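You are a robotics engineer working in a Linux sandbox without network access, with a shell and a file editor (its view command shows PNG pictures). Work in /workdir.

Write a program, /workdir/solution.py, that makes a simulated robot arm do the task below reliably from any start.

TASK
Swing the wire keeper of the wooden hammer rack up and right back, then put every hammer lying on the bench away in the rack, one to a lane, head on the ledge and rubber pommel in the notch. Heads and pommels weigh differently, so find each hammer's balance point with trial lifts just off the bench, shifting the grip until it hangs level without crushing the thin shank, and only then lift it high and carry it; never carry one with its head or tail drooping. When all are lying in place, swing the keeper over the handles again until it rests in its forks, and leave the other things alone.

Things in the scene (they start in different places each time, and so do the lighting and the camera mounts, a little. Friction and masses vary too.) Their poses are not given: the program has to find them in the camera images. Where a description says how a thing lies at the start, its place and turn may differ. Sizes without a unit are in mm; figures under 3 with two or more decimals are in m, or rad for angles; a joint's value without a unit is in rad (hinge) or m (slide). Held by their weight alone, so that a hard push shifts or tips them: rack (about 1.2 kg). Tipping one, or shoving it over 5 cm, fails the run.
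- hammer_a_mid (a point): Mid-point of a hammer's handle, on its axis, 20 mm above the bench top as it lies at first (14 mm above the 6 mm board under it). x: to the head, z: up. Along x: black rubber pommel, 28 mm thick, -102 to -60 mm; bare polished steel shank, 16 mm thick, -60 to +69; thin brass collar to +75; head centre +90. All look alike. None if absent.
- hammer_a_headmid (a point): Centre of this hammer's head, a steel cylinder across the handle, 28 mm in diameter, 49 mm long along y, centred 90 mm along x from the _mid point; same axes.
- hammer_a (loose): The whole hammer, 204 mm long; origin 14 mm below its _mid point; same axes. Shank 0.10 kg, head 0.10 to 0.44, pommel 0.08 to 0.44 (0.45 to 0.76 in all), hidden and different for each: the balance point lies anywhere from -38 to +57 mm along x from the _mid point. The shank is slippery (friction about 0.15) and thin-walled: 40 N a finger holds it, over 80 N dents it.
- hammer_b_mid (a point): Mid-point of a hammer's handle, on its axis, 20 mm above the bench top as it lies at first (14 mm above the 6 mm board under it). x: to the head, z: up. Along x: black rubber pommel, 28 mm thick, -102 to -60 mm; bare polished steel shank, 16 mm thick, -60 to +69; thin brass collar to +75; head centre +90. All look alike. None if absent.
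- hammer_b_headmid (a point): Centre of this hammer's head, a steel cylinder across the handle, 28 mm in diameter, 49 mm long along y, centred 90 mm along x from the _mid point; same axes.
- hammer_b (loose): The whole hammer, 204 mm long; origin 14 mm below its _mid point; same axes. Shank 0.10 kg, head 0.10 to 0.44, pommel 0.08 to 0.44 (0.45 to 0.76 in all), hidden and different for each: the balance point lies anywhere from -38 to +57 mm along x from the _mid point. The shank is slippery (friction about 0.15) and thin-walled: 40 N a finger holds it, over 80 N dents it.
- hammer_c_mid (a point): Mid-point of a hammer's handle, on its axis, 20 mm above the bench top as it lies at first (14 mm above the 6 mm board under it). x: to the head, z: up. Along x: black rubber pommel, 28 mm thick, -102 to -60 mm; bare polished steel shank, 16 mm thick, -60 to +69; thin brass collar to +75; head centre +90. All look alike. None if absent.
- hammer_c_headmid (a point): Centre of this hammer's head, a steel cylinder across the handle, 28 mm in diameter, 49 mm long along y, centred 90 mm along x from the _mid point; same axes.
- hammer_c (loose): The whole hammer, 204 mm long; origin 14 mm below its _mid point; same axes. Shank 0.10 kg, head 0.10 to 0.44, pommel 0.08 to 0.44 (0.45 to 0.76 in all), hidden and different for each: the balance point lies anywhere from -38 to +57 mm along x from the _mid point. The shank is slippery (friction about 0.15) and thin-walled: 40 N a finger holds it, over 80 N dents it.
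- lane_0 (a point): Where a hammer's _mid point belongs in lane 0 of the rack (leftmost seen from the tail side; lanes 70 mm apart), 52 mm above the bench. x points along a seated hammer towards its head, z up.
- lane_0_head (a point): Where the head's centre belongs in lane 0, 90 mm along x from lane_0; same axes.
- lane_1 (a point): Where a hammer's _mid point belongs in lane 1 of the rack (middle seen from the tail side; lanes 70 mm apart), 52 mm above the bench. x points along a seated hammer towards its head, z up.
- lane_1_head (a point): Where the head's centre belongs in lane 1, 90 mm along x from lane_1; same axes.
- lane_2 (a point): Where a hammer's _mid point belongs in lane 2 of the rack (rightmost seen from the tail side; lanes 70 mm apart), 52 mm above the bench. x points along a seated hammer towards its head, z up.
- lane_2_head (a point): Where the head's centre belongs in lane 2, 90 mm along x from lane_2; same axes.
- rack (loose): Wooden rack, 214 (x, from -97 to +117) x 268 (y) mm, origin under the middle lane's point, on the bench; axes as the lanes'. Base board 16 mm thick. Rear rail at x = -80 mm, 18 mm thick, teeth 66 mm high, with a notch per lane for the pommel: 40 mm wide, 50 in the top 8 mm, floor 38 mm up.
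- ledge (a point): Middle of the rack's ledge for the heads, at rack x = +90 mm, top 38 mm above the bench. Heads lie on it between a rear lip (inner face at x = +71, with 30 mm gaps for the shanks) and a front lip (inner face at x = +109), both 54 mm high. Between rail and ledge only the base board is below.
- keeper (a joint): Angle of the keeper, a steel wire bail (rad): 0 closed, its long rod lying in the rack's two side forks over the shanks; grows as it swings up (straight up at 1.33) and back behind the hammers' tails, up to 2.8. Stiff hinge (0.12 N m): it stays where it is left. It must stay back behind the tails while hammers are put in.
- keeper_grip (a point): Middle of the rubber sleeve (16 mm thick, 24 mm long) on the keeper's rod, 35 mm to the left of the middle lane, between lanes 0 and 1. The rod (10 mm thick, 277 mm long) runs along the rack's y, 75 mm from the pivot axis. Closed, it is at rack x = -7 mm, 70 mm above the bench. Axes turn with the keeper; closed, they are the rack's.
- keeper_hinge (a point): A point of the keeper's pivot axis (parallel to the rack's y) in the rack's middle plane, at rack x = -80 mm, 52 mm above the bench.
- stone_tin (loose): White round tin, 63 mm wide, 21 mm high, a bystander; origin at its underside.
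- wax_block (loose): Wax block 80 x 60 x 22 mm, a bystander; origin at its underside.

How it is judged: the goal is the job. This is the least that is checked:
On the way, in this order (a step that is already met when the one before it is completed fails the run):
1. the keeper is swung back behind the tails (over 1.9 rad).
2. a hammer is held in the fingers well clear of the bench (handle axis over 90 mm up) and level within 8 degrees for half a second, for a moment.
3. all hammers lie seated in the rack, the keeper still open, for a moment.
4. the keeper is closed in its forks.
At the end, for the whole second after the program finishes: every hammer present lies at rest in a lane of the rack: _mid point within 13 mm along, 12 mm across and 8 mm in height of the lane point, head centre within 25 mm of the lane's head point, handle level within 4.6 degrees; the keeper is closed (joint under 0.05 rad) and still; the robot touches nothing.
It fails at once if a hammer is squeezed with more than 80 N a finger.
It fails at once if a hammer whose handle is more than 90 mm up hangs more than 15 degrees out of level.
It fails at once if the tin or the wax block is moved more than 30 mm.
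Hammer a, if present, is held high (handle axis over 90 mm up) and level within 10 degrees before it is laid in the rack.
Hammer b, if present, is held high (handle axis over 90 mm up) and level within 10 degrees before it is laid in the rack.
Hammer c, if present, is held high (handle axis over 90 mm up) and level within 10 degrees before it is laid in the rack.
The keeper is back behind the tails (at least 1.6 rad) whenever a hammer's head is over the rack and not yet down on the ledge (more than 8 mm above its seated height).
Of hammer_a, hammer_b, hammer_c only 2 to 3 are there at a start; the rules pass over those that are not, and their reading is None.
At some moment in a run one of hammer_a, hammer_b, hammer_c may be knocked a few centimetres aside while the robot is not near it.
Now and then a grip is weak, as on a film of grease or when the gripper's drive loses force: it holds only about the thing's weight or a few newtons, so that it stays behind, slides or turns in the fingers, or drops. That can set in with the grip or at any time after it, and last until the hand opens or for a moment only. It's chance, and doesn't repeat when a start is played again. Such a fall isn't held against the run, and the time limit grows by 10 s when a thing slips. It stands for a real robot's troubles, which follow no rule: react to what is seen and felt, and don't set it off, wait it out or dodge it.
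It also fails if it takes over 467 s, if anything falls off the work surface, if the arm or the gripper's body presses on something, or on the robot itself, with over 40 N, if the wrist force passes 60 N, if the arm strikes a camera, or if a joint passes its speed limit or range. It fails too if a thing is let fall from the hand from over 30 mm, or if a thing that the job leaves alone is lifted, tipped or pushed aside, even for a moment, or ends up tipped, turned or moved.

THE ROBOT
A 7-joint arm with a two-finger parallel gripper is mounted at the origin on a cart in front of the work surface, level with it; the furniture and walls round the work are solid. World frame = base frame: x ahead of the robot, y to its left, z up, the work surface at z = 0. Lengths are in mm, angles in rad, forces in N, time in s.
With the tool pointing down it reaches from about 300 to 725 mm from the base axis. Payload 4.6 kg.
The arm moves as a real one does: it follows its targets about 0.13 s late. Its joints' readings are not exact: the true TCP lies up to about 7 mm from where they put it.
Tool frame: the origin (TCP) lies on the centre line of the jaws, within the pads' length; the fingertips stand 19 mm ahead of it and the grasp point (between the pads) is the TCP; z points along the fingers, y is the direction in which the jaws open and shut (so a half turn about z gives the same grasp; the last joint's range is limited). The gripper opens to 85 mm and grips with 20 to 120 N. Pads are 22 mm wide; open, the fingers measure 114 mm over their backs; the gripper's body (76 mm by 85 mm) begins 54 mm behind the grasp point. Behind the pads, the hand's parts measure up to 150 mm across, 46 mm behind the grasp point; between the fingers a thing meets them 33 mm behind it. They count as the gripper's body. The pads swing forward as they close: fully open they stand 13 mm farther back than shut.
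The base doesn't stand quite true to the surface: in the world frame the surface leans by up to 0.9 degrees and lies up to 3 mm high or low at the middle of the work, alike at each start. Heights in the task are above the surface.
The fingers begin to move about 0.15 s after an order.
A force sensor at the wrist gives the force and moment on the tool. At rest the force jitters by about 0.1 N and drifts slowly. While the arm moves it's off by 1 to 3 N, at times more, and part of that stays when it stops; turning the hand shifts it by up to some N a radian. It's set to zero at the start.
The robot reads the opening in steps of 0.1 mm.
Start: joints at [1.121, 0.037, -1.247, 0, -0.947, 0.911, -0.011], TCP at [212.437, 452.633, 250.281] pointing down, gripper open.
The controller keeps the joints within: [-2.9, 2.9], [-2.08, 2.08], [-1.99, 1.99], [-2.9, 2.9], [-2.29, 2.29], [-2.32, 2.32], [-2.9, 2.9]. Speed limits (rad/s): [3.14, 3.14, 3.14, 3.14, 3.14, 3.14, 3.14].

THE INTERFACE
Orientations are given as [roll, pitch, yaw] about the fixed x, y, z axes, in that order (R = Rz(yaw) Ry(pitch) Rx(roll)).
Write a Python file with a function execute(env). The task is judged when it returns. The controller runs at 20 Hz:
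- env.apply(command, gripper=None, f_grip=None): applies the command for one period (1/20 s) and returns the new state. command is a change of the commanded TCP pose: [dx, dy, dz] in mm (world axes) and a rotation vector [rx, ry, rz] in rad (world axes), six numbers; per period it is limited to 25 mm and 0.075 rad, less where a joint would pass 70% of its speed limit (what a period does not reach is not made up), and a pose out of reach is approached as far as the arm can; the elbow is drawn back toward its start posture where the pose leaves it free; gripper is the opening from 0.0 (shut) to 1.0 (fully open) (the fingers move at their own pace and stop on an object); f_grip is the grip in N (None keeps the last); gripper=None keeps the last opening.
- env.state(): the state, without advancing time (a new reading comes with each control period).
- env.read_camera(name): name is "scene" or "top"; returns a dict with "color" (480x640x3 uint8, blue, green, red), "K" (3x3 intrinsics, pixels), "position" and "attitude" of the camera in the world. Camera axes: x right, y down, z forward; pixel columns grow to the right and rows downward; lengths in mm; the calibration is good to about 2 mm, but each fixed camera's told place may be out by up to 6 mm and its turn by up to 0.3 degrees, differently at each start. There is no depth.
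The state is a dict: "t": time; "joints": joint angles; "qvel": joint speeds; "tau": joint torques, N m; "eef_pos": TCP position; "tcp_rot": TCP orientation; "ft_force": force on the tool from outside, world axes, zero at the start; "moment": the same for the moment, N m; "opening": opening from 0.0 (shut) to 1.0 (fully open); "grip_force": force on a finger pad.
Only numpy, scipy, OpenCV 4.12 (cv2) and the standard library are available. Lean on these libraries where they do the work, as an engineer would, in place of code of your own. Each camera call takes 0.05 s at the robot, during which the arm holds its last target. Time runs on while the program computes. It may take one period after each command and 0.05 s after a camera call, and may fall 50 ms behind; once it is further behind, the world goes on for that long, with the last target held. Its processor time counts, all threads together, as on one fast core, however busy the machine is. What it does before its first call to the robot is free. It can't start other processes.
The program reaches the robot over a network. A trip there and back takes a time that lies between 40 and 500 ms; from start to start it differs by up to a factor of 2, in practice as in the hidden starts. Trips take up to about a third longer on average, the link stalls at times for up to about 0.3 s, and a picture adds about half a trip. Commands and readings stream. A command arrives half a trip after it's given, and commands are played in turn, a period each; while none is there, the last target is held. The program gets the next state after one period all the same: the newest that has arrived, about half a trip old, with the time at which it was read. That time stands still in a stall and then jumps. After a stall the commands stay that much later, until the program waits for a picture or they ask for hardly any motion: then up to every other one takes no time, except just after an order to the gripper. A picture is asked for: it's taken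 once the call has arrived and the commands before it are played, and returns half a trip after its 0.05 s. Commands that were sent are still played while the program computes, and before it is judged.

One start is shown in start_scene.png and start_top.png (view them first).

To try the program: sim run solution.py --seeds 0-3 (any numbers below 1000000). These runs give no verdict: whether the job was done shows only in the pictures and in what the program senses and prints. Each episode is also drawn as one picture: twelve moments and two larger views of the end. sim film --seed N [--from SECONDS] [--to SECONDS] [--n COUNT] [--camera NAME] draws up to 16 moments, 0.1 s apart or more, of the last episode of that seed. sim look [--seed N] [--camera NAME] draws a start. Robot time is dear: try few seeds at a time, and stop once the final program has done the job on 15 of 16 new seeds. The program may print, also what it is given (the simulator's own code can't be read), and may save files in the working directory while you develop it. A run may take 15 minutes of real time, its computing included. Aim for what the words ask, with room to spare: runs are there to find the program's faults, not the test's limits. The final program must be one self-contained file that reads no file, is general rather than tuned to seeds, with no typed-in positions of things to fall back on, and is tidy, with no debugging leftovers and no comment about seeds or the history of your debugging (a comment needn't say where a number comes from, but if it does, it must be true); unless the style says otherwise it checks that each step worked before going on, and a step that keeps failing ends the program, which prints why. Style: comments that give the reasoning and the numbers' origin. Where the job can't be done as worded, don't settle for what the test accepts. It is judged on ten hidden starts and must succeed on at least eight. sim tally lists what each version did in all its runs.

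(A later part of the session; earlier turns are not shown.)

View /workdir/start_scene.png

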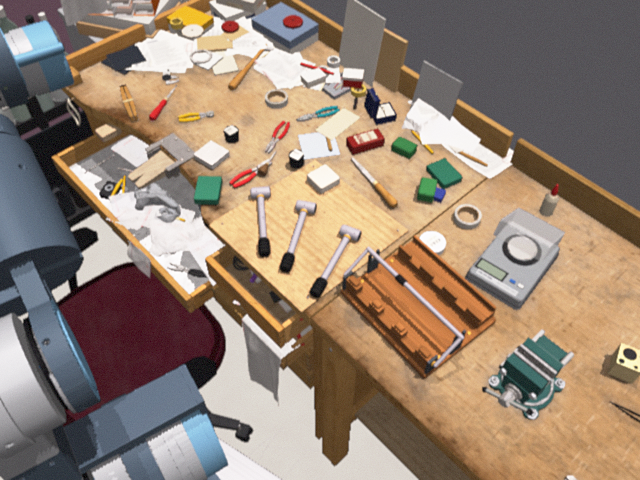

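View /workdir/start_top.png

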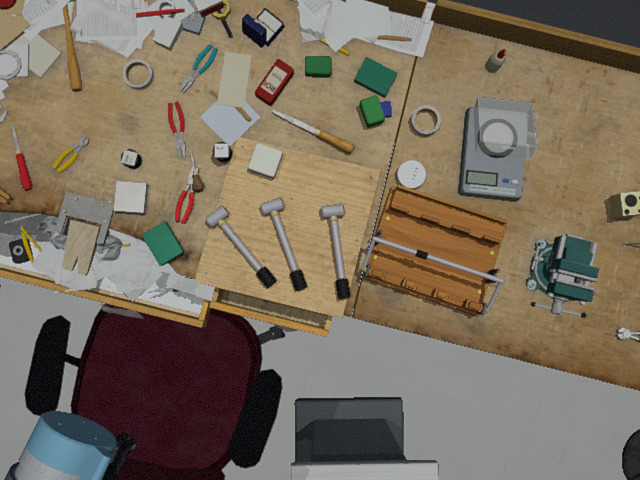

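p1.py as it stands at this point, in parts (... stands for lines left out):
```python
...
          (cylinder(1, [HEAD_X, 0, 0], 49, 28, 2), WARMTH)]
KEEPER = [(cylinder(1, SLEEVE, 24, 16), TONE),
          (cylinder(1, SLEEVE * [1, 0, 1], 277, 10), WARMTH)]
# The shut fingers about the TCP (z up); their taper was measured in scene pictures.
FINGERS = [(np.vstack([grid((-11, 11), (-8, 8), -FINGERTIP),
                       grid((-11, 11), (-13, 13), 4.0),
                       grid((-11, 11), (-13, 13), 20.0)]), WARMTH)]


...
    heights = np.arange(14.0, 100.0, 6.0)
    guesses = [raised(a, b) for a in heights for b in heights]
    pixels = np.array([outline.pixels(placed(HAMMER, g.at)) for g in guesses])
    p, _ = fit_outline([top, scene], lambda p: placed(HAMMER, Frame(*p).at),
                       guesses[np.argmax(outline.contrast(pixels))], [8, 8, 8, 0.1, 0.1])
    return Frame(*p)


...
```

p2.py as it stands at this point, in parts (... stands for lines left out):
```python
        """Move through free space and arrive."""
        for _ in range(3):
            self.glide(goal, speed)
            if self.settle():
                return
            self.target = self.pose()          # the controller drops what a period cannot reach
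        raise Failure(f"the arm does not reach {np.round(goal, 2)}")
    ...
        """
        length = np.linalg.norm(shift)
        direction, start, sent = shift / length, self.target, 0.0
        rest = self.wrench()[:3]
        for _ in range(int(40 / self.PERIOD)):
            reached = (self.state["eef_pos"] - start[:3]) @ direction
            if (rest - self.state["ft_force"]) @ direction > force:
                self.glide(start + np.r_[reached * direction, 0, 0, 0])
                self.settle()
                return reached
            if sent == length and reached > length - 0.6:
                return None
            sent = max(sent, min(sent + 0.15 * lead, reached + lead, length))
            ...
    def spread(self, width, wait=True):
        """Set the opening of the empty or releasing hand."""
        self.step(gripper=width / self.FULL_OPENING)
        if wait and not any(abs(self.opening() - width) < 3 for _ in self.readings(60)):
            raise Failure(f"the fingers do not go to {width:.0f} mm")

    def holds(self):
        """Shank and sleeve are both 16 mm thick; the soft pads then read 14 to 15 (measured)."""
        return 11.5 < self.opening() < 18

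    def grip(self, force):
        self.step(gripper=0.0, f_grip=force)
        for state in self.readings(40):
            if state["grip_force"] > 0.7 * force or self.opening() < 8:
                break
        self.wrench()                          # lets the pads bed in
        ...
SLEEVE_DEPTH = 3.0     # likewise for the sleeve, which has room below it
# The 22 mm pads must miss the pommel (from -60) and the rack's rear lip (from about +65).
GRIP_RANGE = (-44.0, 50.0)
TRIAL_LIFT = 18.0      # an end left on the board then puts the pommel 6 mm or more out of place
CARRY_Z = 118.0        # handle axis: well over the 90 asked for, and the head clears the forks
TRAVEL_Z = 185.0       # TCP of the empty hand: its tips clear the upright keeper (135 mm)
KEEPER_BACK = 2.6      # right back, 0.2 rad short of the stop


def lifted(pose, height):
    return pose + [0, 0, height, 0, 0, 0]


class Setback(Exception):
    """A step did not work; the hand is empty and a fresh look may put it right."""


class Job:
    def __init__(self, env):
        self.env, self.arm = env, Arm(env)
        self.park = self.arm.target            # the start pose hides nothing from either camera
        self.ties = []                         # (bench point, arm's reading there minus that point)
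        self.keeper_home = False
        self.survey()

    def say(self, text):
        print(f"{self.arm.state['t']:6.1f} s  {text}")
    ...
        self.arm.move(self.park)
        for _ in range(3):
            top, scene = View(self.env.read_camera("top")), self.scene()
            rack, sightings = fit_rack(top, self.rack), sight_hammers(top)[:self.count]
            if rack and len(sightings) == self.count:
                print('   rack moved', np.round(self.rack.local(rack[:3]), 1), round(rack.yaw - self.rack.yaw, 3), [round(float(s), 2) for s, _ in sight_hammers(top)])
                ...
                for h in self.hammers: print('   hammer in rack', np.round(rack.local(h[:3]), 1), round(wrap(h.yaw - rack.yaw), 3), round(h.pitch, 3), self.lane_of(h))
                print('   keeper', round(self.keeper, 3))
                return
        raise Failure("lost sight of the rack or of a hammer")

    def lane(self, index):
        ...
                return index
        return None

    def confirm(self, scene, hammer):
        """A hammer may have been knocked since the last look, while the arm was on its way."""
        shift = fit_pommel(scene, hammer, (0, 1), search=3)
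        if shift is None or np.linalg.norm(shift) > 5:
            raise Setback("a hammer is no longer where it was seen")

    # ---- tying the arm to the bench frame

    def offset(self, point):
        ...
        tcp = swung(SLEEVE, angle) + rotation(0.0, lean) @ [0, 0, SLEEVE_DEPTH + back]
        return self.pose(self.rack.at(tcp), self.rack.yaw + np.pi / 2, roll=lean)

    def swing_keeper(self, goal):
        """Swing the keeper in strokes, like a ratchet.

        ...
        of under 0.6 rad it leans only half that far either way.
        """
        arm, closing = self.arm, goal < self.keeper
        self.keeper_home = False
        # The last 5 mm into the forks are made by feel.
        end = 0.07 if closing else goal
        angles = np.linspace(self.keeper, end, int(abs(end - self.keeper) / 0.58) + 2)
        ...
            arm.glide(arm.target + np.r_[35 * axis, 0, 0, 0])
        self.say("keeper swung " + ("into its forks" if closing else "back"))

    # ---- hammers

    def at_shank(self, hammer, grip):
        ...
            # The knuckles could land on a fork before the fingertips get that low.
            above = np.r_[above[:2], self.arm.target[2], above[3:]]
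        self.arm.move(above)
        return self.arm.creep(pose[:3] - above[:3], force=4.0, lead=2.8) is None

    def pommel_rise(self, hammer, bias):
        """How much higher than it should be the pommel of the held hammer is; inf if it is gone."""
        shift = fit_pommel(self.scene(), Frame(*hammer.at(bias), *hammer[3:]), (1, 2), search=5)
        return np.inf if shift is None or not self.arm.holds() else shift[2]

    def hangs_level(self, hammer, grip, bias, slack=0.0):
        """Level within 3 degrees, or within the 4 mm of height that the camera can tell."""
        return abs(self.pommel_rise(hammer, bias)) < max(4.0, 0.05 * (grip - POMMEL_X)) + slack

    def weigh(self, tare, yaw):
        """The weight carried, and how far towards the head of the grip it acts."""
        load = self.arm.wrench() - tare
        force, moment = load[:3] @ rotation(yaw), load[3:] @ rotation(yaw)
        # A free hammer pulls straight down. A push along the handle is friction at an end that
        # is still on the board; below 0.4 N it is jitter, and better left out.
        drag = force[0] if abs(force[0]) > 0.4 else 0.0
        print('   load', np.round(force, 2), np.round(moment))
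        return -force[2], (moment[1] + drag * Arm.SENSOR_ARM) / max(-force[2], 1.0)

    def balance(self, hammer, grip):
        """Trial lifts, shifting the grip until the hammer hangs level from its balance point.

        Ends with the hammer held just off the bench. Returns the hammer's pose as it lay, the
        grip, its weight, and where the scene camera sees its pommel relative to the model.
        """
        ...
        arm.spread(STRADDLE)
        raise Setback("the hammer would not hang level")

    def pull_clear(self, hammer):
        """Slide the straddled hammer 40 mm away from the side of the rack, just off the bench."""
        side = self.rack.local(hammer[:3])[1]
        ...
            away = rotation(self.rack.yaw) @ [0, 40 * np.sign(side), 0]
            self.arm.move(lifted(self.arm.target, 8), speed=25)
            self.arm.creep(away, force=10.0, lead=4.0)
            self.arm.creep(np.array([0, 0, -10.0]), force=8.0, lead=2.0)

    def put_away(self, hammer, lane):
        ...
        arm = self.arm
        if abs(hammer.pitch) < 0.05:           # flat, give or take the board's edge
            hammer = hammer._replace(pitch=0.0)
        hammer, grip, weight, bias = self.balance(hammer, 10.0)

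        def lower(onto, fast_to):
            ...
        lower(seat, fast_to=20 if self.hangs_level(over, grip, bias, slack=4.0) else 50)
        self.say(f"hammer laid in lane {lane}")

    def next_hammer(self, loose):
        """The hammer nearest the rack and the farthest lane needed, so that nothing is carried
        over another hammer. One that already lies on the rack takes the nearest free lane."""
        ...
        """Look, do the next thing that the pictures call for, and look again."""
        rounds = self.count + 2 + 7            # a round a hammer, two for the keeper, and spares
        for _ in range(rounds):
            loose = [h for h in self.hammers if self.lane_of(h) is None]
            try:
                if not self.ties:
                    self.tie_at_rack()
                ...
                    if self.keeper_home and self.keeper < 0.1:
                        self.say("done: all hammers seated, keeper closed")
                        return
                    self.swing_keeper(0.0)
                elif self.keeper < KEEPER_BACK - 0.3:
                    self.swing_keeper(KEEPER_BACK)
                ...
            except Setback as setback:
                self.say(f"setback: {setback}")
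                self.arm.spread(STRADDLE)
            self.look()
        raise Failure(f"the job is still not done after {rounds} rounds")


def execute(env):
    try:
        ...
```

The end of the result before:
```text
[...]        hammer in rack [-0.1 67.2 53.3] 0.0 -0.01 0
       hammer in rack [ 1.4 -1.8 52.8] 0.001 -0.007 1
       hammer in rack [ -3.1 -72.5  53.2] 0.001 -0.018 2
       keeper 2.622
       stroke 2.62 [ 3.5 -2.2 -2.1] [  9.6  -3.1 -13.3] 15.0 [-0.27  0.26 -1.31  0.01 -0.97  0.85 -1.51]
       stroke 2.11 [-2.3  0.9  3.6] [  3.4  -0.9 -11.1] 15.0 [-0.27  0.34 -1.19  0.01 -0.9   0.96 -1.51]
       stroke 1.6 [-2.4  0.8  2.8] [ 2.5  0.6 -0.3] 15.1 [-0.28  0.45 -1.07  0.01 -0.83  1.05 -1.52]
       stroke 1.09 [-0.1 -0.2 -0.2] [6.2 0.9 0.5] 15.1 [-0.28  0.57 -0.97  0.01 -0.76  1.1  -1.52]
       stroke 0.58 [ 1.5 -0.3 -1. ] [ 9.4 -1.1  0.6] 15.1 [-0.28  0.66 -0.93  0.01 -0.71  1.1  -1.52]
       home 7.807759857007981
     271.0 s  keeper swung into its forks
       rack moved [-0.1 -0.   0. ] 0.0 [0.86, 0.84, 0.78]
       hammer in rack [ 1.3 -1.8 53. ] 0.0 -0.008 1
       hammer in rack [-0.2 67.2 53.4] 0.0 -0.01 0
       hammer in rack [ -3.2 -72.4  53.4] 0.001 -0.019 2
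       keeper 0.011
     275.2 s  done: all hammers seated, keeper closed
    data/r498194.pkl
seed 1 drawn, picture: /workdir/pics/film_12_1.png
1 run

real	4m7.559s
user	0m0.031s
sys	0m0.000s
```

View /workdir/pics/film_12_1.png

```bash
cd /workdir; cat > pl.py <<'E'
import pickle,sys,numpy as np,cv2
log,pics=pickle.load(open(sys.argv[1],'rb'))
t=np.array([l['t'] for l in log]);F=np.array([l['ft_force'] for l in log]);z=np.array([l['eef_pos'][2] for l in log]);o=np.array([l['opening']*85 for l in log])
a,b=(float(sys.argv[2]),float(sys.argv[3])) if len(sys.argv)>2 else (0,t[-1])
im=np.full((900,1900,3),255,'u1');m=(t>=a)&(t<=b);X=(t[m]-a)/(b-a)*1900
for k in range(-30,41,10): cv2.line(im,(0,300-k*7),(1900,300-k*7),(220,220,220));cv2.putText(im,str(k),(0,300-k*7),0,.4,0)
for k in np.arange(a,b,10 if b-a>60 else 2): x=int((k-a)/(b-a)*1900);cv2.line(im,(x,0),(x,900),(220,220,220));cv2.putText(im,str(int(k)),(x,895),0,.4,0)
for y,c in ((300-F[m,0]*7,(0,0,255)),(300-F[m,1]*7,(0,160,0)),(300-F[m,2]*7,(255,0,0)),(880-z[m]*1.4,(0,0,0)),(880-o[m]*3,(200,0,200))): cv2.polylines(im,[np.c_[X,y].astype('i4')],False,c)
cv2.imwrite('m.png',im)
E
python3 pl.py data/r498194.pkl
```

View /workdir/m.png

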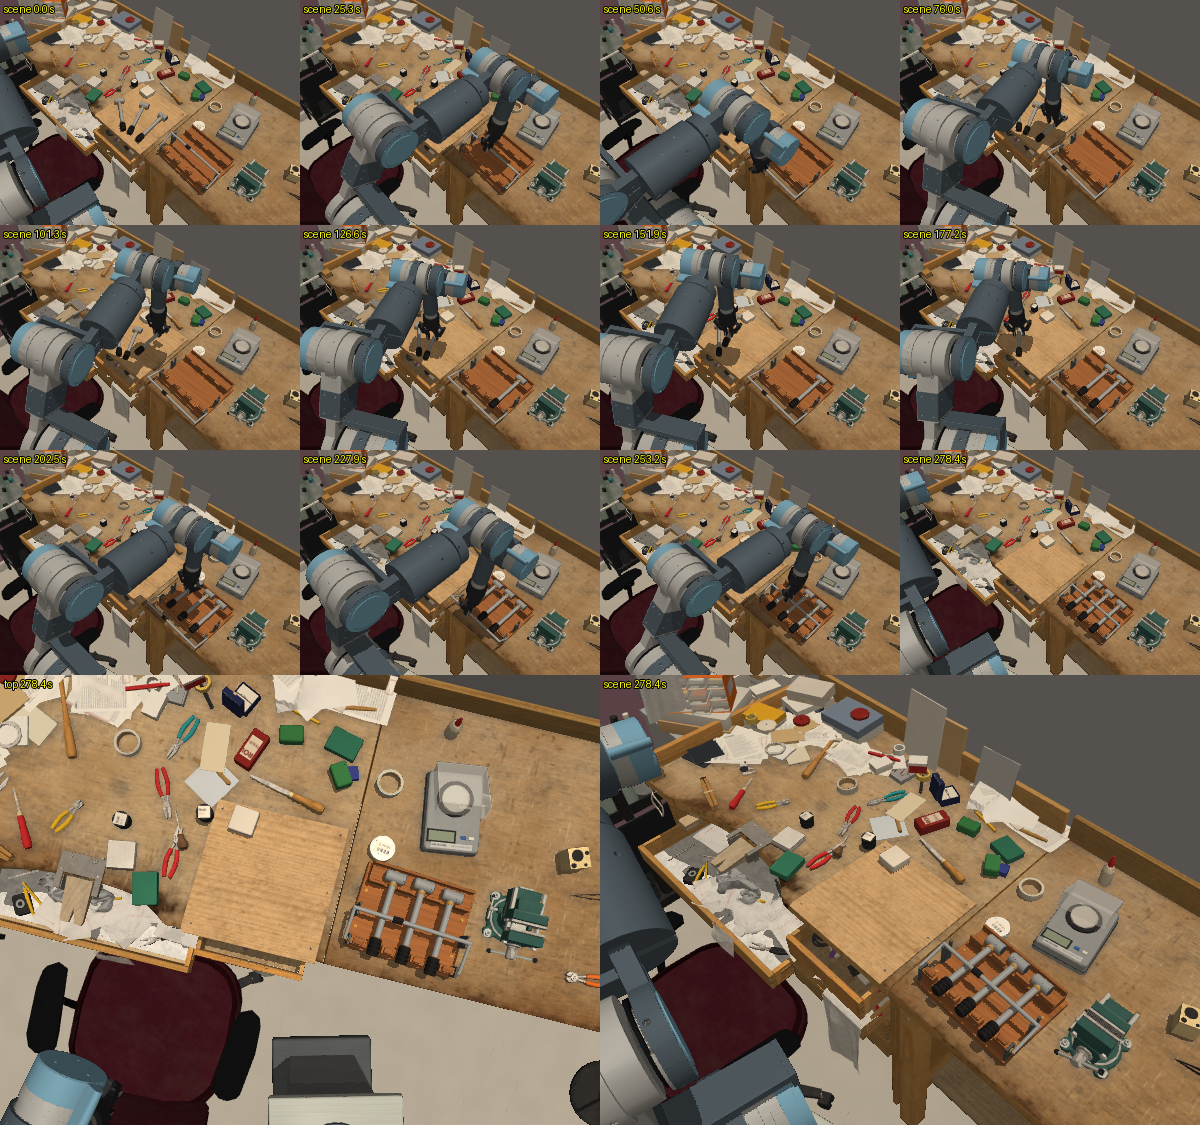

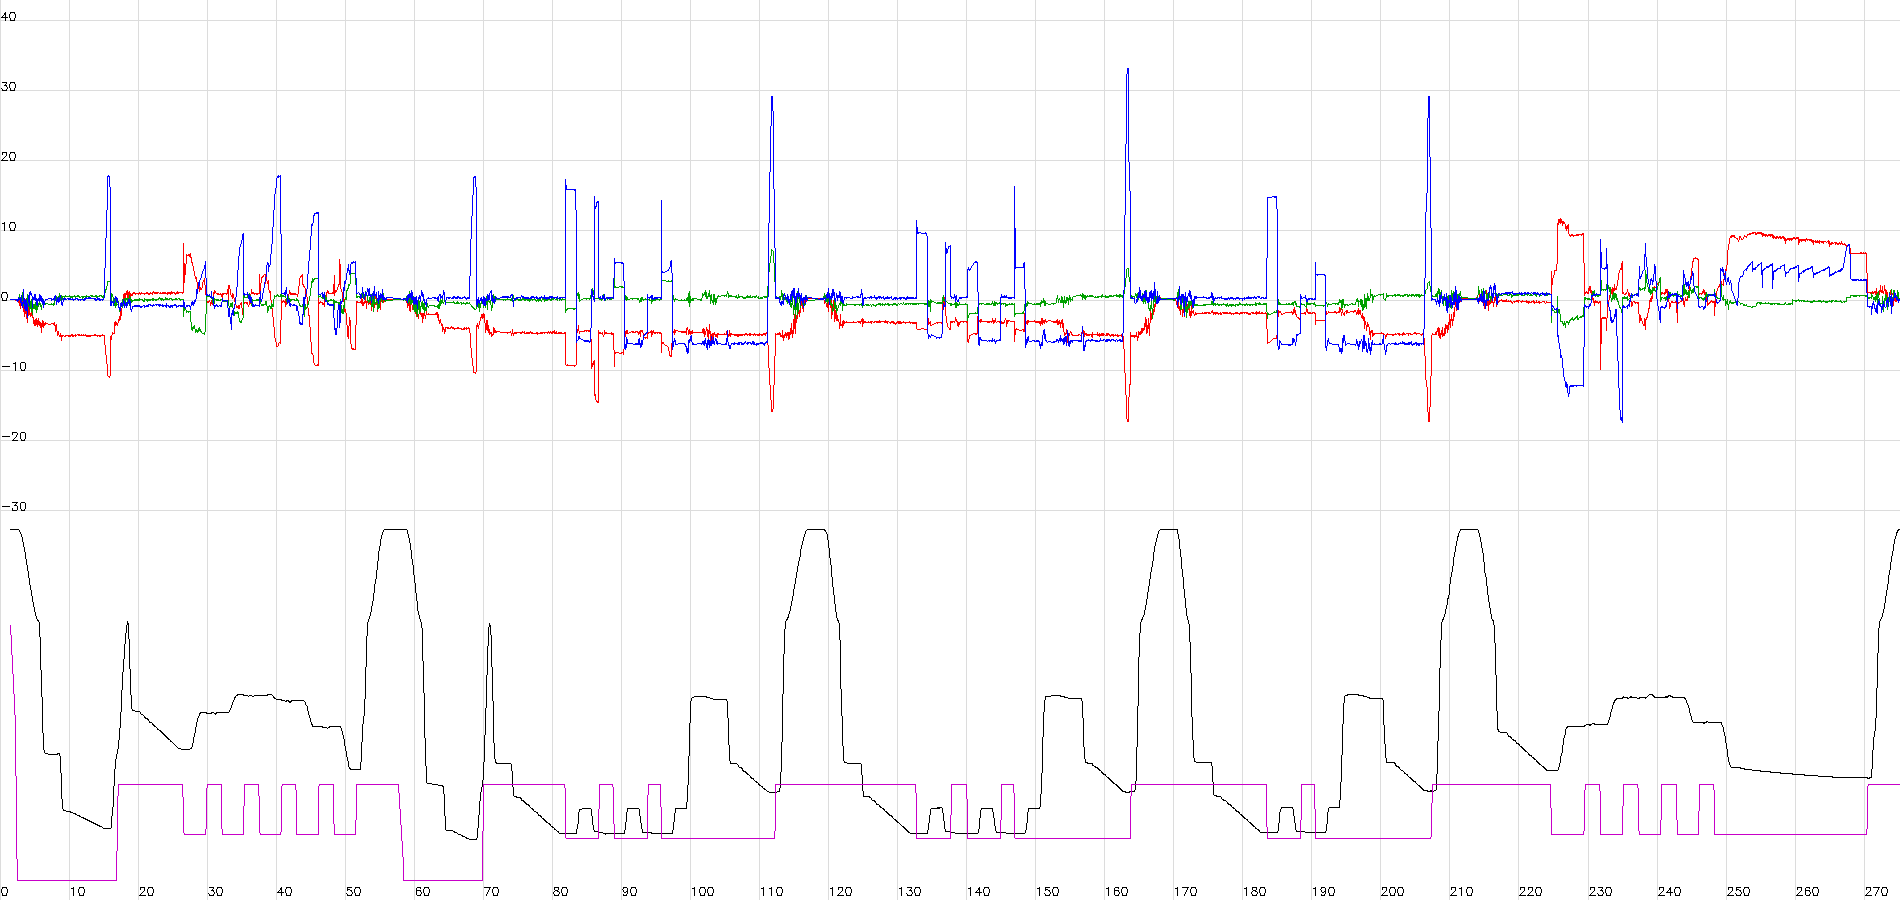

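```bash
cd /workdir; python3 - <<'E'
def sub(s,a,b):
    assert s.count(a)==1,a
    return s.replace(a,b)
s=open('p1.py').read()
s=sub(s,'''# The shut fingers about the TCP (z up); their taper was measured in scene pictures.
FINGERS = [(np.vstack([grid((-11, 11), (-8, 8), -FINGERTIP),
                       grid((-11, 11), (-13, 13), 4.0),
                       grid((-11, 11), (-13, 13), 20.0)]), WARMTH)]''','''# The shut fingers about the TCP (z up), as measured in scene pictures: they taper, and the
# tips look narrower than the 22 mm pads.
FINGERS = [(np.vstack([grid((-8.5, 8.5), (-8, 8), -FINGERTIP),
                       grid((-11, 11), (-13, 13), 4.0),
                       grid((-11, 11), (-13, 13), 12.0)]), WARMTH)]''')
s=sub(s,'''    p, _ = fit_outline([top, scene], lambda p: placed(HAMMER, Frame(*p).at),
                       guesses[np.argmax(outline.contrast(pixels))], [8, 8, 8, 0.1, 0.1])
    return Frame(*p)''','''    p, support = fit_outline([top, scene], lambda p: placed(HAMMER, Frame(*p).at),
                             guesses[np.argmax(outline.contrast(pixels))], [8, 8, 8, 0.1, 0.1])
    print('   stereo', round(support, 2))
    return Frame(*p) if support > 0.45 else None''')
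open('p1.py','w').write(s)

s=open('p2.py').read()
s=sub(s,'''        rest = self.wrench()[:3]
        for _ in range(int(40 / self.PERIOD)):
            reached = (self.state["eef_pos"] - start[:3]) @ direction
''','''        rest = self.wrench()[:3]
        origin = self.pose()[:3]
        for _ in range(int(40 / self.PERIOD)):
            reached = (self.state["eef_pos"] - origin) @ direction
''')
s=sub(s,"if sent == length and reached > length - 0.6:","if sent == length and reached > length - 0.4 * lead:")
s=sub(s,'''                self.settle()
                return reached''','''                self.settle(tolerance=1.5)
                return reached''')
s=sub(s,'''    def grip(self, force):''','''    def empty(self):
        return self.opening() < 11.5

    def grip(self, force):''')
s=sub(s,"return 11.5 < self.opening() < 18","return not self.empty() and self.opening() < 18")
s=sub(s,'state["grip_force"] > 0.7 * force or self.opening() < 8','state["grip_force"] > 0.7 * force or self.empty()')
# look
a=s.index("            rack, sightings = fit_rack");b=s.index('        raise Failure("lost sight')
s=s[:a]+'''            # A fallen hammer can hide the screws; the rack is then taken to have stayed put.
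            rack = fit_rack(top, self.rack) or self.rack
            print('   rack moved', np.round(self.rack.local(rack[:3]), 1), round(rack.yaw - self.rack.yaw, 3), rack is self.rack, [round(float(s), 2) for s, _ in sight_hammers(top)])
            self.rack = rack
            self.keeper = fit_keeper([top, scene], self.rack)
            self.hammers = [fit_in_stereo(top, scene, h) for _, h in sight_hammers(top)[:self.count]]
            if len(self.hammers) == self.count and all(self.hammers):
                for h in self.hammers: print('   hammer in rack', np.round(rack.local(h[:3]), 1), round(wrap(h.yaw - rack.yaw), 3), round(h.pitch, 3), self.lane_of(h))
                print('   keeper', round(self.keeper, 3))
                return
'''+s[b:]
s=sub(s,"lost sight of the rack or of a hammer","lost sight of a hammer")
s=sub(s,'''        """A hammer may have been knocked since the last look, while the arm was on its way."""''','''        """Check that a hammer was not knocked while the arm was on its way. Returns the small
        shift at which this camera sees its pommel."""''')
s=sub(s,'''no longer where it was seen")
''','''no longer where it was seen")
        return shift
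''')
# keeper
a=s.index("    def swing_keeper");b=s.index("    # ---- hammers")
s=s[:a]+'''    def stroke(self, start, end):
        """Swing the straddled sleeve from one angle to another, the hand leaning along with it."""
        arm, lean = self.arm, stroke_lean(start, end)
        arm.spread(STRADDLE)
        arm.move(self.at_sleeve(start, lean))
        rest = arm.state["ft_force"]
        if KEEPER_STEEP[0] < (start + end) / 2 < KEEPER_STEEP[1]:
            arm.spread(LOOSE)
        elif not arm.grip(SLEEVE_FORCE):
            raise Setback("the sleeve is not between the fingers")
        f0 = arm.state["ft_force"] - rest

        def trouble():
            return arm.empty() or np.linalg.norm(arm.state["ft_force"] - rest) > 25

        if not arm.follow(lambda u: self.at_sleeve(start + u * (end - start), (1 - 2 * u) * lean),
                          seconds=1 + 1.5 * abs(end - start), stop=trouble):
            raise Setback("the keeper slipped or jammed")
        arm.settle(tolerance=2.0)
        print('   stroke', round(start, 2), np.round(f0, 1), np.round(arm.state["ft_force"] - rest, 1), round(arm.opening(), 1), np.round(arm.state['joints'], 2))

    def swing_keeper(self, goal):
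        """Swing the keeper back, or into its forks if `goal` is 0, in up to three strokes.

        Where it stands steeply the sleeve is pushed along loosely between the pads, which
        puts no load on the hinge. Near either end it moves along the pads instead of across
        them, so it has to be gripped; the hand then turns with it, because rubber twisting
        between the pads would drag the light rack about.
        """
        arm, closing = self.arm, goal == 0
        self.keeper_home = False
        end = 0.07 if closing else goal        # the last 5 mm into the forks are made by feel
        first, last = sorted((self.keeper, end))
        stops = sorted((a for a in KEEPER_STEEP if first + 0.05 < a < last - 0.05), reverse=closing)
        strokes = list(zip([self.keeper] + stops, stops + [end]))
        lean = stroke_lean(*strokes[0])
        arm.spread(STRADDLE, wait=False)
        self.approach(self.at_sleeve(self.keeper, lean, back=26))
        arm.spread(STRADDLE)
        try:
            if arm.creep(self.at_sleeve(self.keeper, lean)[:3] - arm.target[:3], 4.0, lead=2.5) is not None:
                raise Setback("the fingers met the keeper instead of straddling it")
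            for stroke in strokes:
                self.stroke(*stroke)
            if closing:
                # Aimed 6 mm past the bottom of the forks, to be sure of feeling them.
                shift = self.at_sleeve(-0.08, arm.target[3])[:3] - arm.target[:3]
                t = arm.creep(shift, force=7.0, lead=1.2)
                print('   home', t)
                self.keeper_home = t is not None
        finally:
            arm.spread(STRADDLE)
            axis = Rotation.from_euler("xyz", arm.target[3:]).apply([0, 0, 1])
            arm.glide(arm.target + np.r_[35 * axis, 0, 0, 0])
        self.say("keeper swung " + ("into its forks" if closing else "back"))

'''+s[b:]
s=sub(s,'''short of the stop

''','''short of the stop
KEEPER_STEEP = (0.65, 2.02)                    # within 40 degrees of upright (1.33 rad)
LOOSE = 19.0           # opening that cages the sleeve without touching it on both sides


def stroke_lean(start, end):
    """The hand's lean at the start of a stroke; it ends with the opposite one. Half of the
    0.6 rad at which the arm was found to come near the ends of its range."""
    return np.clip((end - start) / 2, -0.3, 0.3)

''')
s=sub(s,'''        if wait and not any(abs(self.opening() - width) < 3 for''','''        if wait and not any(abs(self.opening() - width) < 2.5 for''')
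# hammers
a=s.index("    def pommel_rise");b=s.index("    def weigh")
s=s[:a]+'''    def hangs_level(self, hammer, grip, bias, slack=0.0):
        """Whether the held hammer's pommel is as high as it should be: within 3 degrees, or
        within the 4 mm that the camera can tell. `bias` is where it showed before the lift."""
        shift = fit_pommel(self.scene(), Frame(*hammer.at(bias), *hammer[3:]), (1, 2), search=5)
        return (shift is not None and self.arm.holds()
                and abs(shift[2]) < max(4.0, 0.05 * (grip - POMMEL_X)) + slack)

    def set_down(self, depth):
        """Feel down until the hand presses on the hammer, so that letting go drops nothing.

        9 N is more than the heaviest hammer weighs (7.5 N), and more than it takes to turn a
        drooping one level in the fingers.
        """
        travel = self.arm.creep(np.array([0, 0, -depth]), force=9.0, lead=2.2)
        print('   down', depth, travel)
        self.arm.spread(STRADDLE)

'''+s[b:]
a=s.index("    def balance");b=s.index("    def pull_clear")
s=s[:a]+'''    def balance(self, hammer):
        """Trial lifts, shifting the grip until the hammer hangs level from its balance point.

        Ends with the hammer held just off the bench. Returns the hammer's pose as it lay, the
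        grip, and where the scene camera sees its pommel relative to the model.
        """
        arm = self.arm
        arm.spread(STRADDLE, wait=False)
        self.approach(lifted(self.at_shank(hammer._replace(pitch=0.0), self.best_grip), 50))
        arm.spread(STRADDLE)
        untouched = self.confirm(self.scene(), hammer)
        tare = arm.wrench()
        for grip in (self.best_grip, GRIP_RANGE[1] - 5, GRIP_RANGE[0] + 15):
            if self.straddle(hammer, grip):
                break
        else:
            raise Setback("there is no room for the fingers beside the shank")

        for _ in range(6):
            if hammer.pitch == 0:              # levelling the hand would shift the sensor's zero
                tare = arm.wrench()
            if not arm.grip(SHANK_FORCE):
                raise Setback("the shank is not between the fingers")
            # A trial in which it droops leaves the hammer a few mm farther along its axis.
            bias = fit_pommel(self.scene(), hammer, (0, 1), search=5)
            if bias is None:
                raise Setback("cannot see the pommel of the gripped hammer")
            slid = np.array([bias[0] - untouched[0], 0, 0])
            hammer, grip, bias = Frame(*hammer.at(slid), *hammer[3:]), grip - slid[0], bias - slid

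            # A hammer that lies aslant is levelled about its upper end.
            upper = max(hammer.at([[POMMEL_X, 0, 0], [HEAD_X, 0, 0]])[:, 2])
            hanging = hammer._replace(z=upper + TRIAL_LIFT, pitch=0.0)
            lying_z = arm.target[2]
            arm.move(self.at_shank(hanging, grip), speed=35)
            level = self.hangs_level(hanging, grip, bias)
            weight, off = self.weigh(tare, hammer.yaw)
            if arm.empty():
                raise Setback("the hammer slipped out in a trial lift")
            self.say(f"trial at {grip:+.0f} mm: {weight:.1f} N acting {off:+.1f} mm from the grip, "
                     + ("level" if level else "not level"))
            if weight > 2:
                self.best_grip = np.clip(grip + off, *GRIP_RANGE)
            # The lightest hammer weighs 4.4 N: with less than 4 N an end is still on the board.
            firm = arm.state["grip_force"] > 0.7 * SHANK_FORCE
            if level and firm and weight > 4 and abs(self.best_grip - grip) < 3 and abs(off) < 15:
                return hammer, grip, bias

            self.set_down(arm.target[2] - lying_z)
            if hammer.pitch == 0 and not self.near_rack(hammer) and arm.target[2] < lying_z + 3:
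                arm.move(self.at_shank(hammer, self.best_grip), speed=60)
            elif not self.straddle(hammer, self.best_grip):
                if self.straddle(hammer, grip):
                    self.pull_clear(hammer)
                raise Setback("something is in the way of the balance point")
            grip = self.best_grip
        raise Setback("the hammer would not hang level")

'''+s[b:]
s=sub(s,'''            self.arm.creep(np.array([0, 0, -10.0]), force=8.0, lead=2.0)''','''            self.set_down(10.0)''')
a=s.index("        hammer, grip, weight, bias = self.balance");b=s.index("    def next_hammer")
s=s[:a]+'''        hammer, grip, bias = self.balance(hammer)

        def lower(onto, feel):
            arm.glide(lifted(self.at_shank(onto, grip), feel), speed=100, stop=arm.empty)
            arm.settle()
            if arm.empty():
                raise Setback("the hammer fell from the fingers")
            self.set_down(feel + 6.0)

        high = hammer._replace(z=CARRY_Z, pitch=0.0)
        arm.move(self.at_shank(high, grip), speed=100)
        arm.wrench()                           # with the picture, over half a second at rest
        # Perspective and the bench's lean add to the camera's error up here, hence the slack.
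        if not self.hangs_level(high, grip, bias, slack=3.0):
            lower(hammer, feel=35.0)
            raise Setback("the hammer slipped when lifted high")

        seat = self.lane(lane)
        over = seat._replace(z=CARRY_Z)
        arm.glide(self.at_shank(over, grip), speed=150, stop=arm.empty)
        arm.settle()
        if arm.empty():
            raise Setback("the hammer fell on the way")
        # Level, it is clear of the rack until it is 20 mm over its seat. One that has turned
        # or sunk in the fingers is felt down from higher up, and the rack then levels it.
        lower(seat, feel=20.0 if self.hangs_level(over, grip, bias, slack=4.0) else 50.0)
        self.say(f"hammer laid in lane {lane}")

'''+s[b:]
s=sub(s,'''        self.keeper_home = False
        self.survey()''','''        self.keeper_home = False
        self.best_grip = FIRST_GRIP            # for the hammer in hand; kept over a setback
        self.survey()''')
s=sub(s,'''TRIAL_LIFT = 18.0 ''','''FIRST_GRIP = 10.0      # the middle of the range in which the balance point can lie
TRIAL_LIFT = 18.0 ''')
s=sub(s,'''            self.look()
''','''            self.look()
            if len(self.loose()) < len(loose):
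                self.best_grip = FIRST_GRIP
''')
s=sub(s,"            loose = [h for h in self.hammers if self.lane_of(h) is None]\n","            loose = self.loose()\n")
s=sub(s,"    def confirm(",'''    def loose(self):
        return [h for h in self.hammers if self.lane_of(h) is None]

    def confirm(''')
s=s.replace("self.swing_keeper(0.0)","self.swing_keeper(0)")
s=sub(s,"lead=2.8) is None","lead=2.5) is None")
open('p2.py','w').write(s)
E
cat p1.py p2.py hook.py > dev.py; time sim run dev.py --seeds 2-4 > log1.txt; grep -v "stereo\|load" log1.txt
```

```text
seed 2: ran (228.2 s, 1.72 s of it while the program computed)
  peaks (forces smoothed over 0.04 s; joint_speed as a share of its limit): {'wrist_N': 31.37, 'joint_speed': 0.45}
  printed:
       0.0 s  2 hammers, keeper at 0.36 rad
       fingers 0.6111111111111112
      16.5 s  arm tied to the cameras, offset [-3.4 -1.3  2.6] mm
       stroke 0.36 [ 5.5 -1.5  0.6] [ 4.6 -2.8  4. ] 15.0 [-0.26  0.15 -1.44  0.01 -0.79  0.62 -1.67]
       stroke 0.65 [ 0.2 -0.2  0.1] [0.8 0.2 1.9] 19.1 [-0.31 -0.34 -1.9   0.05 -0.95  0.34 -1.73]
       stroke 2.02 [ 0.3 -0.  -2.4] [-9.2  1.8  6.4] 15.0 [-0.32 -0.35 -1.96  0.05 -1.05  0.19 -1.74]
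      45.2 s  keeper swung back
       rack moved [-3.1  0.2  0. ] 0.007 False [1.0, 1.0, 0.31]
       hammer in rack [-54.3 399.3  20.1] 0.856 -0.007 None
       hammer in rack [-45.1 274.6  19.5] 0.426 -0.003 None
       keeper 2.586
       pommel (0, 1) [ 0.  -0.2] 1.0
       pommel (0, 1) [0. 0.] 0.0
      55.5 s  setback: a hammer is no longer where it was seen
       rack moved [ 0. -0.  0.] 0.0 False [1.0, 1.0, 0.31]
       hammer in rack [-45.  274.6  19.5] 0.426 -0.004 None
       hammer in rack [-77.8 421.   19.8] 0.866 -0.012 None
       keeper 2.586
       pommel (0, 1) [-0.1 -0.2] 1.0
       pommel (0, 1) [0.1 0.3] 1.0
       fingers 0.6666666666666666
      72.8 s  arm tied to the cameras, offset [-5.9 -2.7  3.5] mm
       pommel (0, 1) [-0.2 -0.2] 1.0
       pommel (0, 1) [-0.3 -0.7] 1.0
       pommel (1, 2) [-2.5 -8.1] 1.0
      89.3 s  trial at +10 mm: 5.4 N acting -27.2 mm from the grip, not level
       down 18.000000000000007 16.555275243006378
       pommel (0, 1) [ 1.  -1.5] 1.0
       pommel (1, 2) [-0.2  0.4] 1.0
     101.8 s  trial at -18 mm: 5.8 N acting -14.5 mm from the grip, level
       down 18.000000000000004 None
       pommel (0, 1) [ 0.2 -1.2] 1.0
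       pommel (1, 2) [-0.5  1. ] 1.0
     113.9 s  trial at -33 mm: 5.8 N acting -0.6 mm from the grip, level
       pommel (1, 2) [-0.6  3.6] 1.0
       pommel (1, 2) [-1.   5.1] 0.96
       down 26.0 20.906769489910502
     128.8 s  hammer laid in lane 1
       rack moved [0. 0. 0.] -0.0 False [1.0, 1.0, 0.34]
       hammer in rack [ 1.9 -0.  49.8] -0.001 -0.012 1
       hammer in rack [-77.9 421.   19.9] 0.866 -0.012 None
       keeper 2.587
       pommel (0, 1) [-0.5  0.2] 1.0
       pommel (0, 1) [-0.7  0.8] 1.0
       pommel (1, 2) [-0.8  2.8] 1.0
     152.3 s  trial at +10 mm: 6.6 N acting +12.5 mm from the grip, level
       down 18.0 None
       pommel (0, 1) [-0.4  0.6] 1.0
       pommel (1, 2) [-0.7  1.7] 1.0
     164.4 s  trial at +23 mm: 6.5 N acting -0.2 mm from the grip, level
       pommel (1, 2) [-1.2  4.7] 1.0
       pommel (1, 2) [-4.6  8.6] 0.95
       down 26.0 20.525166262117004
     179.9 s  hammer laid in lane 0
       rack moved [-0. -0.  0.] 0.0 False [1.0, 1.0]
       hammer in rack [ 2.9 68.9 50.4] -0.003 -0.009 0
       hammer in rack [ 1.9 -0.  49.8] -0.001 -0.012 1
       keeper 2.586
       stroke 2.59 [-0.8 -1.3 -0.2] [ 6.3 -1.5 -9.9] 15.0 [-0.24  0.37 -1.18 -0.03 -0.92  0.94 -1.67]
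       stroke 2.02 [0.1 0.1 0. ] [-0.6  0.1 -0.2] 19.1 [-0.23  0.69 -0.81 -0.02 -0.72  1.22 -1.66]
       stroke 0.65 [-2.6  0.5 -4.7] [-4.2  4.2 -4.8] 15.1 [-0.23  0.79 -0.77 -0.02 -0.66  1.22 -1.65]
       home 2.6894658515872054
     220.6 s  keeper swung into its forks
       rack moved [-0.6  0.3  0. ] 0.001 False [0.86, 0.79]
       hammer in rack [ 1.8 -0.3 49.7] -0.0 -0.013 1
       hammer in rack [ 2.8 68.8 50.4] -0.003 -0.01 0
       keeper 0.091
     224.8 s  done: all hammers seated, keeper closed
    data/r484203.pkl
seed 3: ran (208.34 s, 1.27 s of it while the program computed)
  peaks (forces smoothed over 0.04 s; joint_speed as a share of its limit): {'wrist_N': 28.34, 'joint_speed': 0.4}
  printed:
       0.0 s  2 hammers, keeper at 0.34 rad
       fingers 0.6756756756756757
      14.9 s  arm tied to the cameras, offset [0.5 2.5 1.6] mm
       stroke 0.34 [ 3.  -1.6  1. ] [ 4.8 -4.8  5.3] 15.0 [-0.23  0.02 -1.57 -0.03 -0.84  0.56 -1.38]
       stroke 0.65 [ 0.4 -0.2 -0.1] [ 0.3 -0.7  0.8] 19.1 [-0.13 -0.43 -1.96 -0.08 -1.07  0.26 -1.28]
       stroke 2.02 [ 1.8 -0.2 -4. ] [-8.   7.1  6.4] 15.0 [-0.11 -0.39 -1.98 -0.09 -1.26  0.02 -1.25]
      40.4 s  keeper swung back
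       rack moved [-2.5  0.1  0. ] 0.006 False [1.0, 1.0]
       hammer in rack [-131.7  450.7   18.8] 0.997 -0.003 None
       hammer in rack [-78.  301.6  20.2] 0.798 -0.002 None
       keeper 2.613
       pommel (0, 1) [ 1.4 -0.1] 1.0
       pommel (0, 1) [1.1 0.2] 1.0
       fingers 0.7575757575757576
      56.6 s  arm tied to the cameras, offset [-0.5  4.   4.2] mm
       pommel (0, 1) [0.6 0.5] 1.0
       pommel (0, 1) [ 0.6 -2. ] 1.0
       pommel (1, 2) [ 0.8 16. ] 1.0
      70.8 s  trial at +10 mm: 5.6 N acting +29.7 mm from the grip, not level
       down 18.0 16.629079856716196
       pommel (0, 1) [-0.1 -1.3] 1.0
       pommel (1, 2) [0.3 0.2] 1.0
      81.8 s  trial at +40 mm: 6.3 N acting +8.5 mm from the grip, level
       down 18.0 None
       pommel (0, 1) [ 0.5 -1.3] 1.0
       pommel (1, 2) [ 0.1 -0.5] 1.0
      92.3 s  trial at +49 mm: 6.3 N acting -0.5 mm from the grip, level
       pommel (1, 2) [0.6 1.6] 0.95
       pommel (1, 2) [-2.1  4. ] 1.0
       down 26.0 19.725718152234386
     105.4 s  hammer laid in lane 1
       rack moved [0. 0. 0.] 0.0 False [1.0, 1.0]
       hammer in rack [-131.7  450.7   18.7] 0.998 -0.002 None
       hammer in rack [ 2.5 -2.7 53.2] 0.004 -0.014 1
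       keeper 2.613
       pommel (0, 1) [1.2 0.4] 1.0
       pommel (0, 1) [ 1.1 -1.1] 1.0
       pommel (1, 2) [ 0.6 14. ] 0.92
     126.6 s  trial at +10 mm: 6.2 N acting +28.3 mm from the grip, not level
       down 18.0 16.62979983804665
       pommel (0, 1) [ 1.3 -1.6] 1.0
       pommel (1, 2) [ 0.4 -0. ] 1.0
     137.7 s  trial at +38 mm: 6.4 N acting +3.7 mm from the grip, level
       down 18.0 None
       pommel (0, 1) [ 1.2 -1.3] 1.0
       pommel (1, 2) [0.2 0.2] 1.0
     147.8 s  trial at +42 mm: 6.2 N acting +0.3 mm from the grip, level
       pommel (1, 2) [0.1 1.9] 1.0
       pommel (1, 2) [-2.6  5.1] 0.93
       down 26.0 17.451302400363616
     161.2 s  hammer laid in lane 0
       rack moved [0. 0. 0.] -0.0 False [1.0, 1.0]
       hammer in rack [ 3.  64.9 53.4] 0.003 -0.017 0
       hammer in rack [ 2.4 -2.7 53.3] 0.004 -0.015 1
       keeper 2.613
       stroke 2.61 [ 2.5 -1.  -1.2] [  4.6  -2.5 -11.5] 15.0 [-0.26  0.29 -1.27  0.04 -1.01  0.86 -1.42]
       stroke 2.02 [ 0.  -0.1  0.1] [-1.5  0.5 -0.6] 19.1 [-0.28  0.57 -0.96  0.04 -0.81  1.1  -1.44]
       stroke 0.65 [-3.8  2.1 -6.1] [-7.8  5.3 -6.5] 15.0 [-0.28  0.65 -0.94  0.04 -0.73  1.11 -1.44]
       home 2.469866823347883
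     201.5 s  keeper swung into its forks
       rack moved [-1.8  0.2  0. ] 0.002 False [0.84, 0.82, 0.33]
       hammer in rack [ 3.2 64.9 53.1] 0.002 -0.017 0
       hammer in rack [ 2.5 -2.7 53.1] 0.003 -0.016 1
       keeper 0.084
     205.5 s  done: all hammers seated, keeper closed
    data/r499499.pkl
seed 4: ran (224.27 s, 1.77 s of it while the program computed)
  peaks (forces smoothed over 0.04 s; joint_speed as a share of its limit): {'wrist_N': 28.99, 'joint_speed': 0.43}
  printed:
       0.0 s  2 hammers, keeper at 0.17 rad
       fingers 0.6216216216216216
      15.0 s  arm tied to the cameras, offset [ 9.1 -2.   2. ] mm
       stroke 0.17 [ 2.  -0.8  0.1] [ 2.1 -4.5  3.8] 15.0 [-0.2   0.02 -1.59 -0.05 -0.79  0.5  -1.34]
       stroke 0.65 [-0.1  0.  -0.3] [-0.1 -0.3 -0.2] 19.1 [-0.12 -0.35 -1.91 -0.09 -0.95  0.34 -1.26]
       stroke 2.02 [ 0.3 -0.4 -3.2] [-9.4  7.2  5.4] 15.0 [-0.1  -0.35 -1.97 -0.09 -1.06  0.19 -1.23]
      42.3 s  keeper swung back
       rack moved [-2.8  0.1  0. ] 0.007 False [1.0, 1.0]
       hammer in rack [-132.   401.    20.3] 1.147 -0.006 None
       hammer in rack [-112.5  333.4   19.4] 0.792 0.003 None
       keeper 2.581
       pommel (0, 1) [0.8 0.3] 0.97
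       pommel (0, 1) [ 0.3 -0.3] 0.97
       fingers 0.6363636363636364
      57.3 s  arm tied to the cameras, offset [ 2.9 -2.8  4.2] mm
       pommel (0, 1) [0.7 0.1] 0.97
       pommel (0, 1) [ 0.8 -0.5] 0.97
       pommel (1, 2) [-0.3 -1.5] 0.9
      72.1 s  trial at +10 mm: 6.4 N acting -29.6 mm from the grip, level
       down 18.0 None
       pommel (0, 1) [ 1.  -0.6] 1.0
       pommel (1, 2) [-0.2  0.9] 0.88
      83.3 s  trial at -20 mm: 5.2 N acting +0.9 mm from the grip, level
       pommel (1, 2) [-0.8  1.6] 0.95
       pommel (1, 2) [-3.8  9.4] 0.96
       down 56.0 50.71876078906548
     104.4 s  hammer laid in lane 1
       rack moved [-0. -0.  0.] 0.0 False [1.0, 1.0, 0.3]
       hammer in rack [-139.7  389.6   20.1] 1.102 -0.004 None
       hammer in rack [ 4.3  0.6 46.7] -0.007 -0.007 1
       keeper 2.58
       pommel (0, 1) [0.8 0.3] 1.0
       pommel (0, 1) [0.7 1.3] 1.0
       pommel (1, 2) [ -0.2 -20.7] 1.0
     126.3 s  setback: the hammer slipped out in a trial lift
       rack moved [-0.  0.  0.] -0.0 False [1.0, 1.0]
       hammer in rack [-141.2  388.1   20.2] 1.102 -0.004 None
       hammer in rack [ 4.3  0.5 46.7] -0.006 -0.007 1
       keeper 2.58
       pommel (0, 1) [0.8 0.3] 1.0
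       pommel (0, 1) [1.  1.2] 1.0
       pommel (1, 2) [-0.3  0.4] 1.0
     147.5 s  trial at +10 mm: 6.0 N acting +3.5 mm from the grip, level
       down 18.0 None
       pommel (0, 1) [0.7 1. ] 1.0
       pommel (1, 2) [-0.   0.3] 1.0
     158.2 s  trial at +13 mm: 5.8 N acting +0.6 mm from the grip, level
       pommel (1, 2) [-1.5  2. ] 1.0
       pommel (1, 2) [-7.5  9.7] 0.89
       down 56.0 49.52795357888802
     178.9 s  hammer laid in lane 0
       rack moved [0. 0. 0.] 0.0 False [1.0, 1.0]
       hammer in rack [ 4.6 69.2 48.2] -0.007 -0.002 0
       hammer in rack [ 4.3  0.5 46.7] -0.006 -0.007 1
       keeper 2.58
       stroke 2.58 [-0.3 -0.7 -0.4] [ 4.  -5.3 -6.9] 15.0 [-0.25  0.35 -1.21  0.05 -0.94  0.92 -1.4 ]
       stroke 2.02 [ 0.1 -0.1 -0.1] [-0.2  0.1  0.9] 19.1 [-0.27  0.67 -0.85  0.04 -0.74  1.19 -1.42]
       stroke 0.65 [-0.6  1.  -4.5] [-0.1  4.1 -3.7] 15.1 [-0.27  0.76 -0.8   0.04 -0.67  1.19 -1.43]
       home 2.4444323743155008
     216.8 s  keeper swung into its forks
       rack moved [-0.7  0.3  0. ] -0.0 False [0.83, 0.82]
       hammer in rack [ 4.4 69.1 48.3] -0.005 -0.001 0
       hammer in rack [ 4.1  0.4 46.9] -0.007 -0.007 1
       keeper 0.094
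     221.1 s  done: all hammers seated, keeper closed
    data/r500415.pkl
seed 2 drawn, picture: /workdir/pics/film_15_2.png
seed 3 drawn, picture: /workdir/pics/film_15_3.png
seed 4 drawn, picture: /workdir/pics/film_15_4.png
3 run

real	3m45.774s
user	0m0.036s
sys	0m0.012s
```

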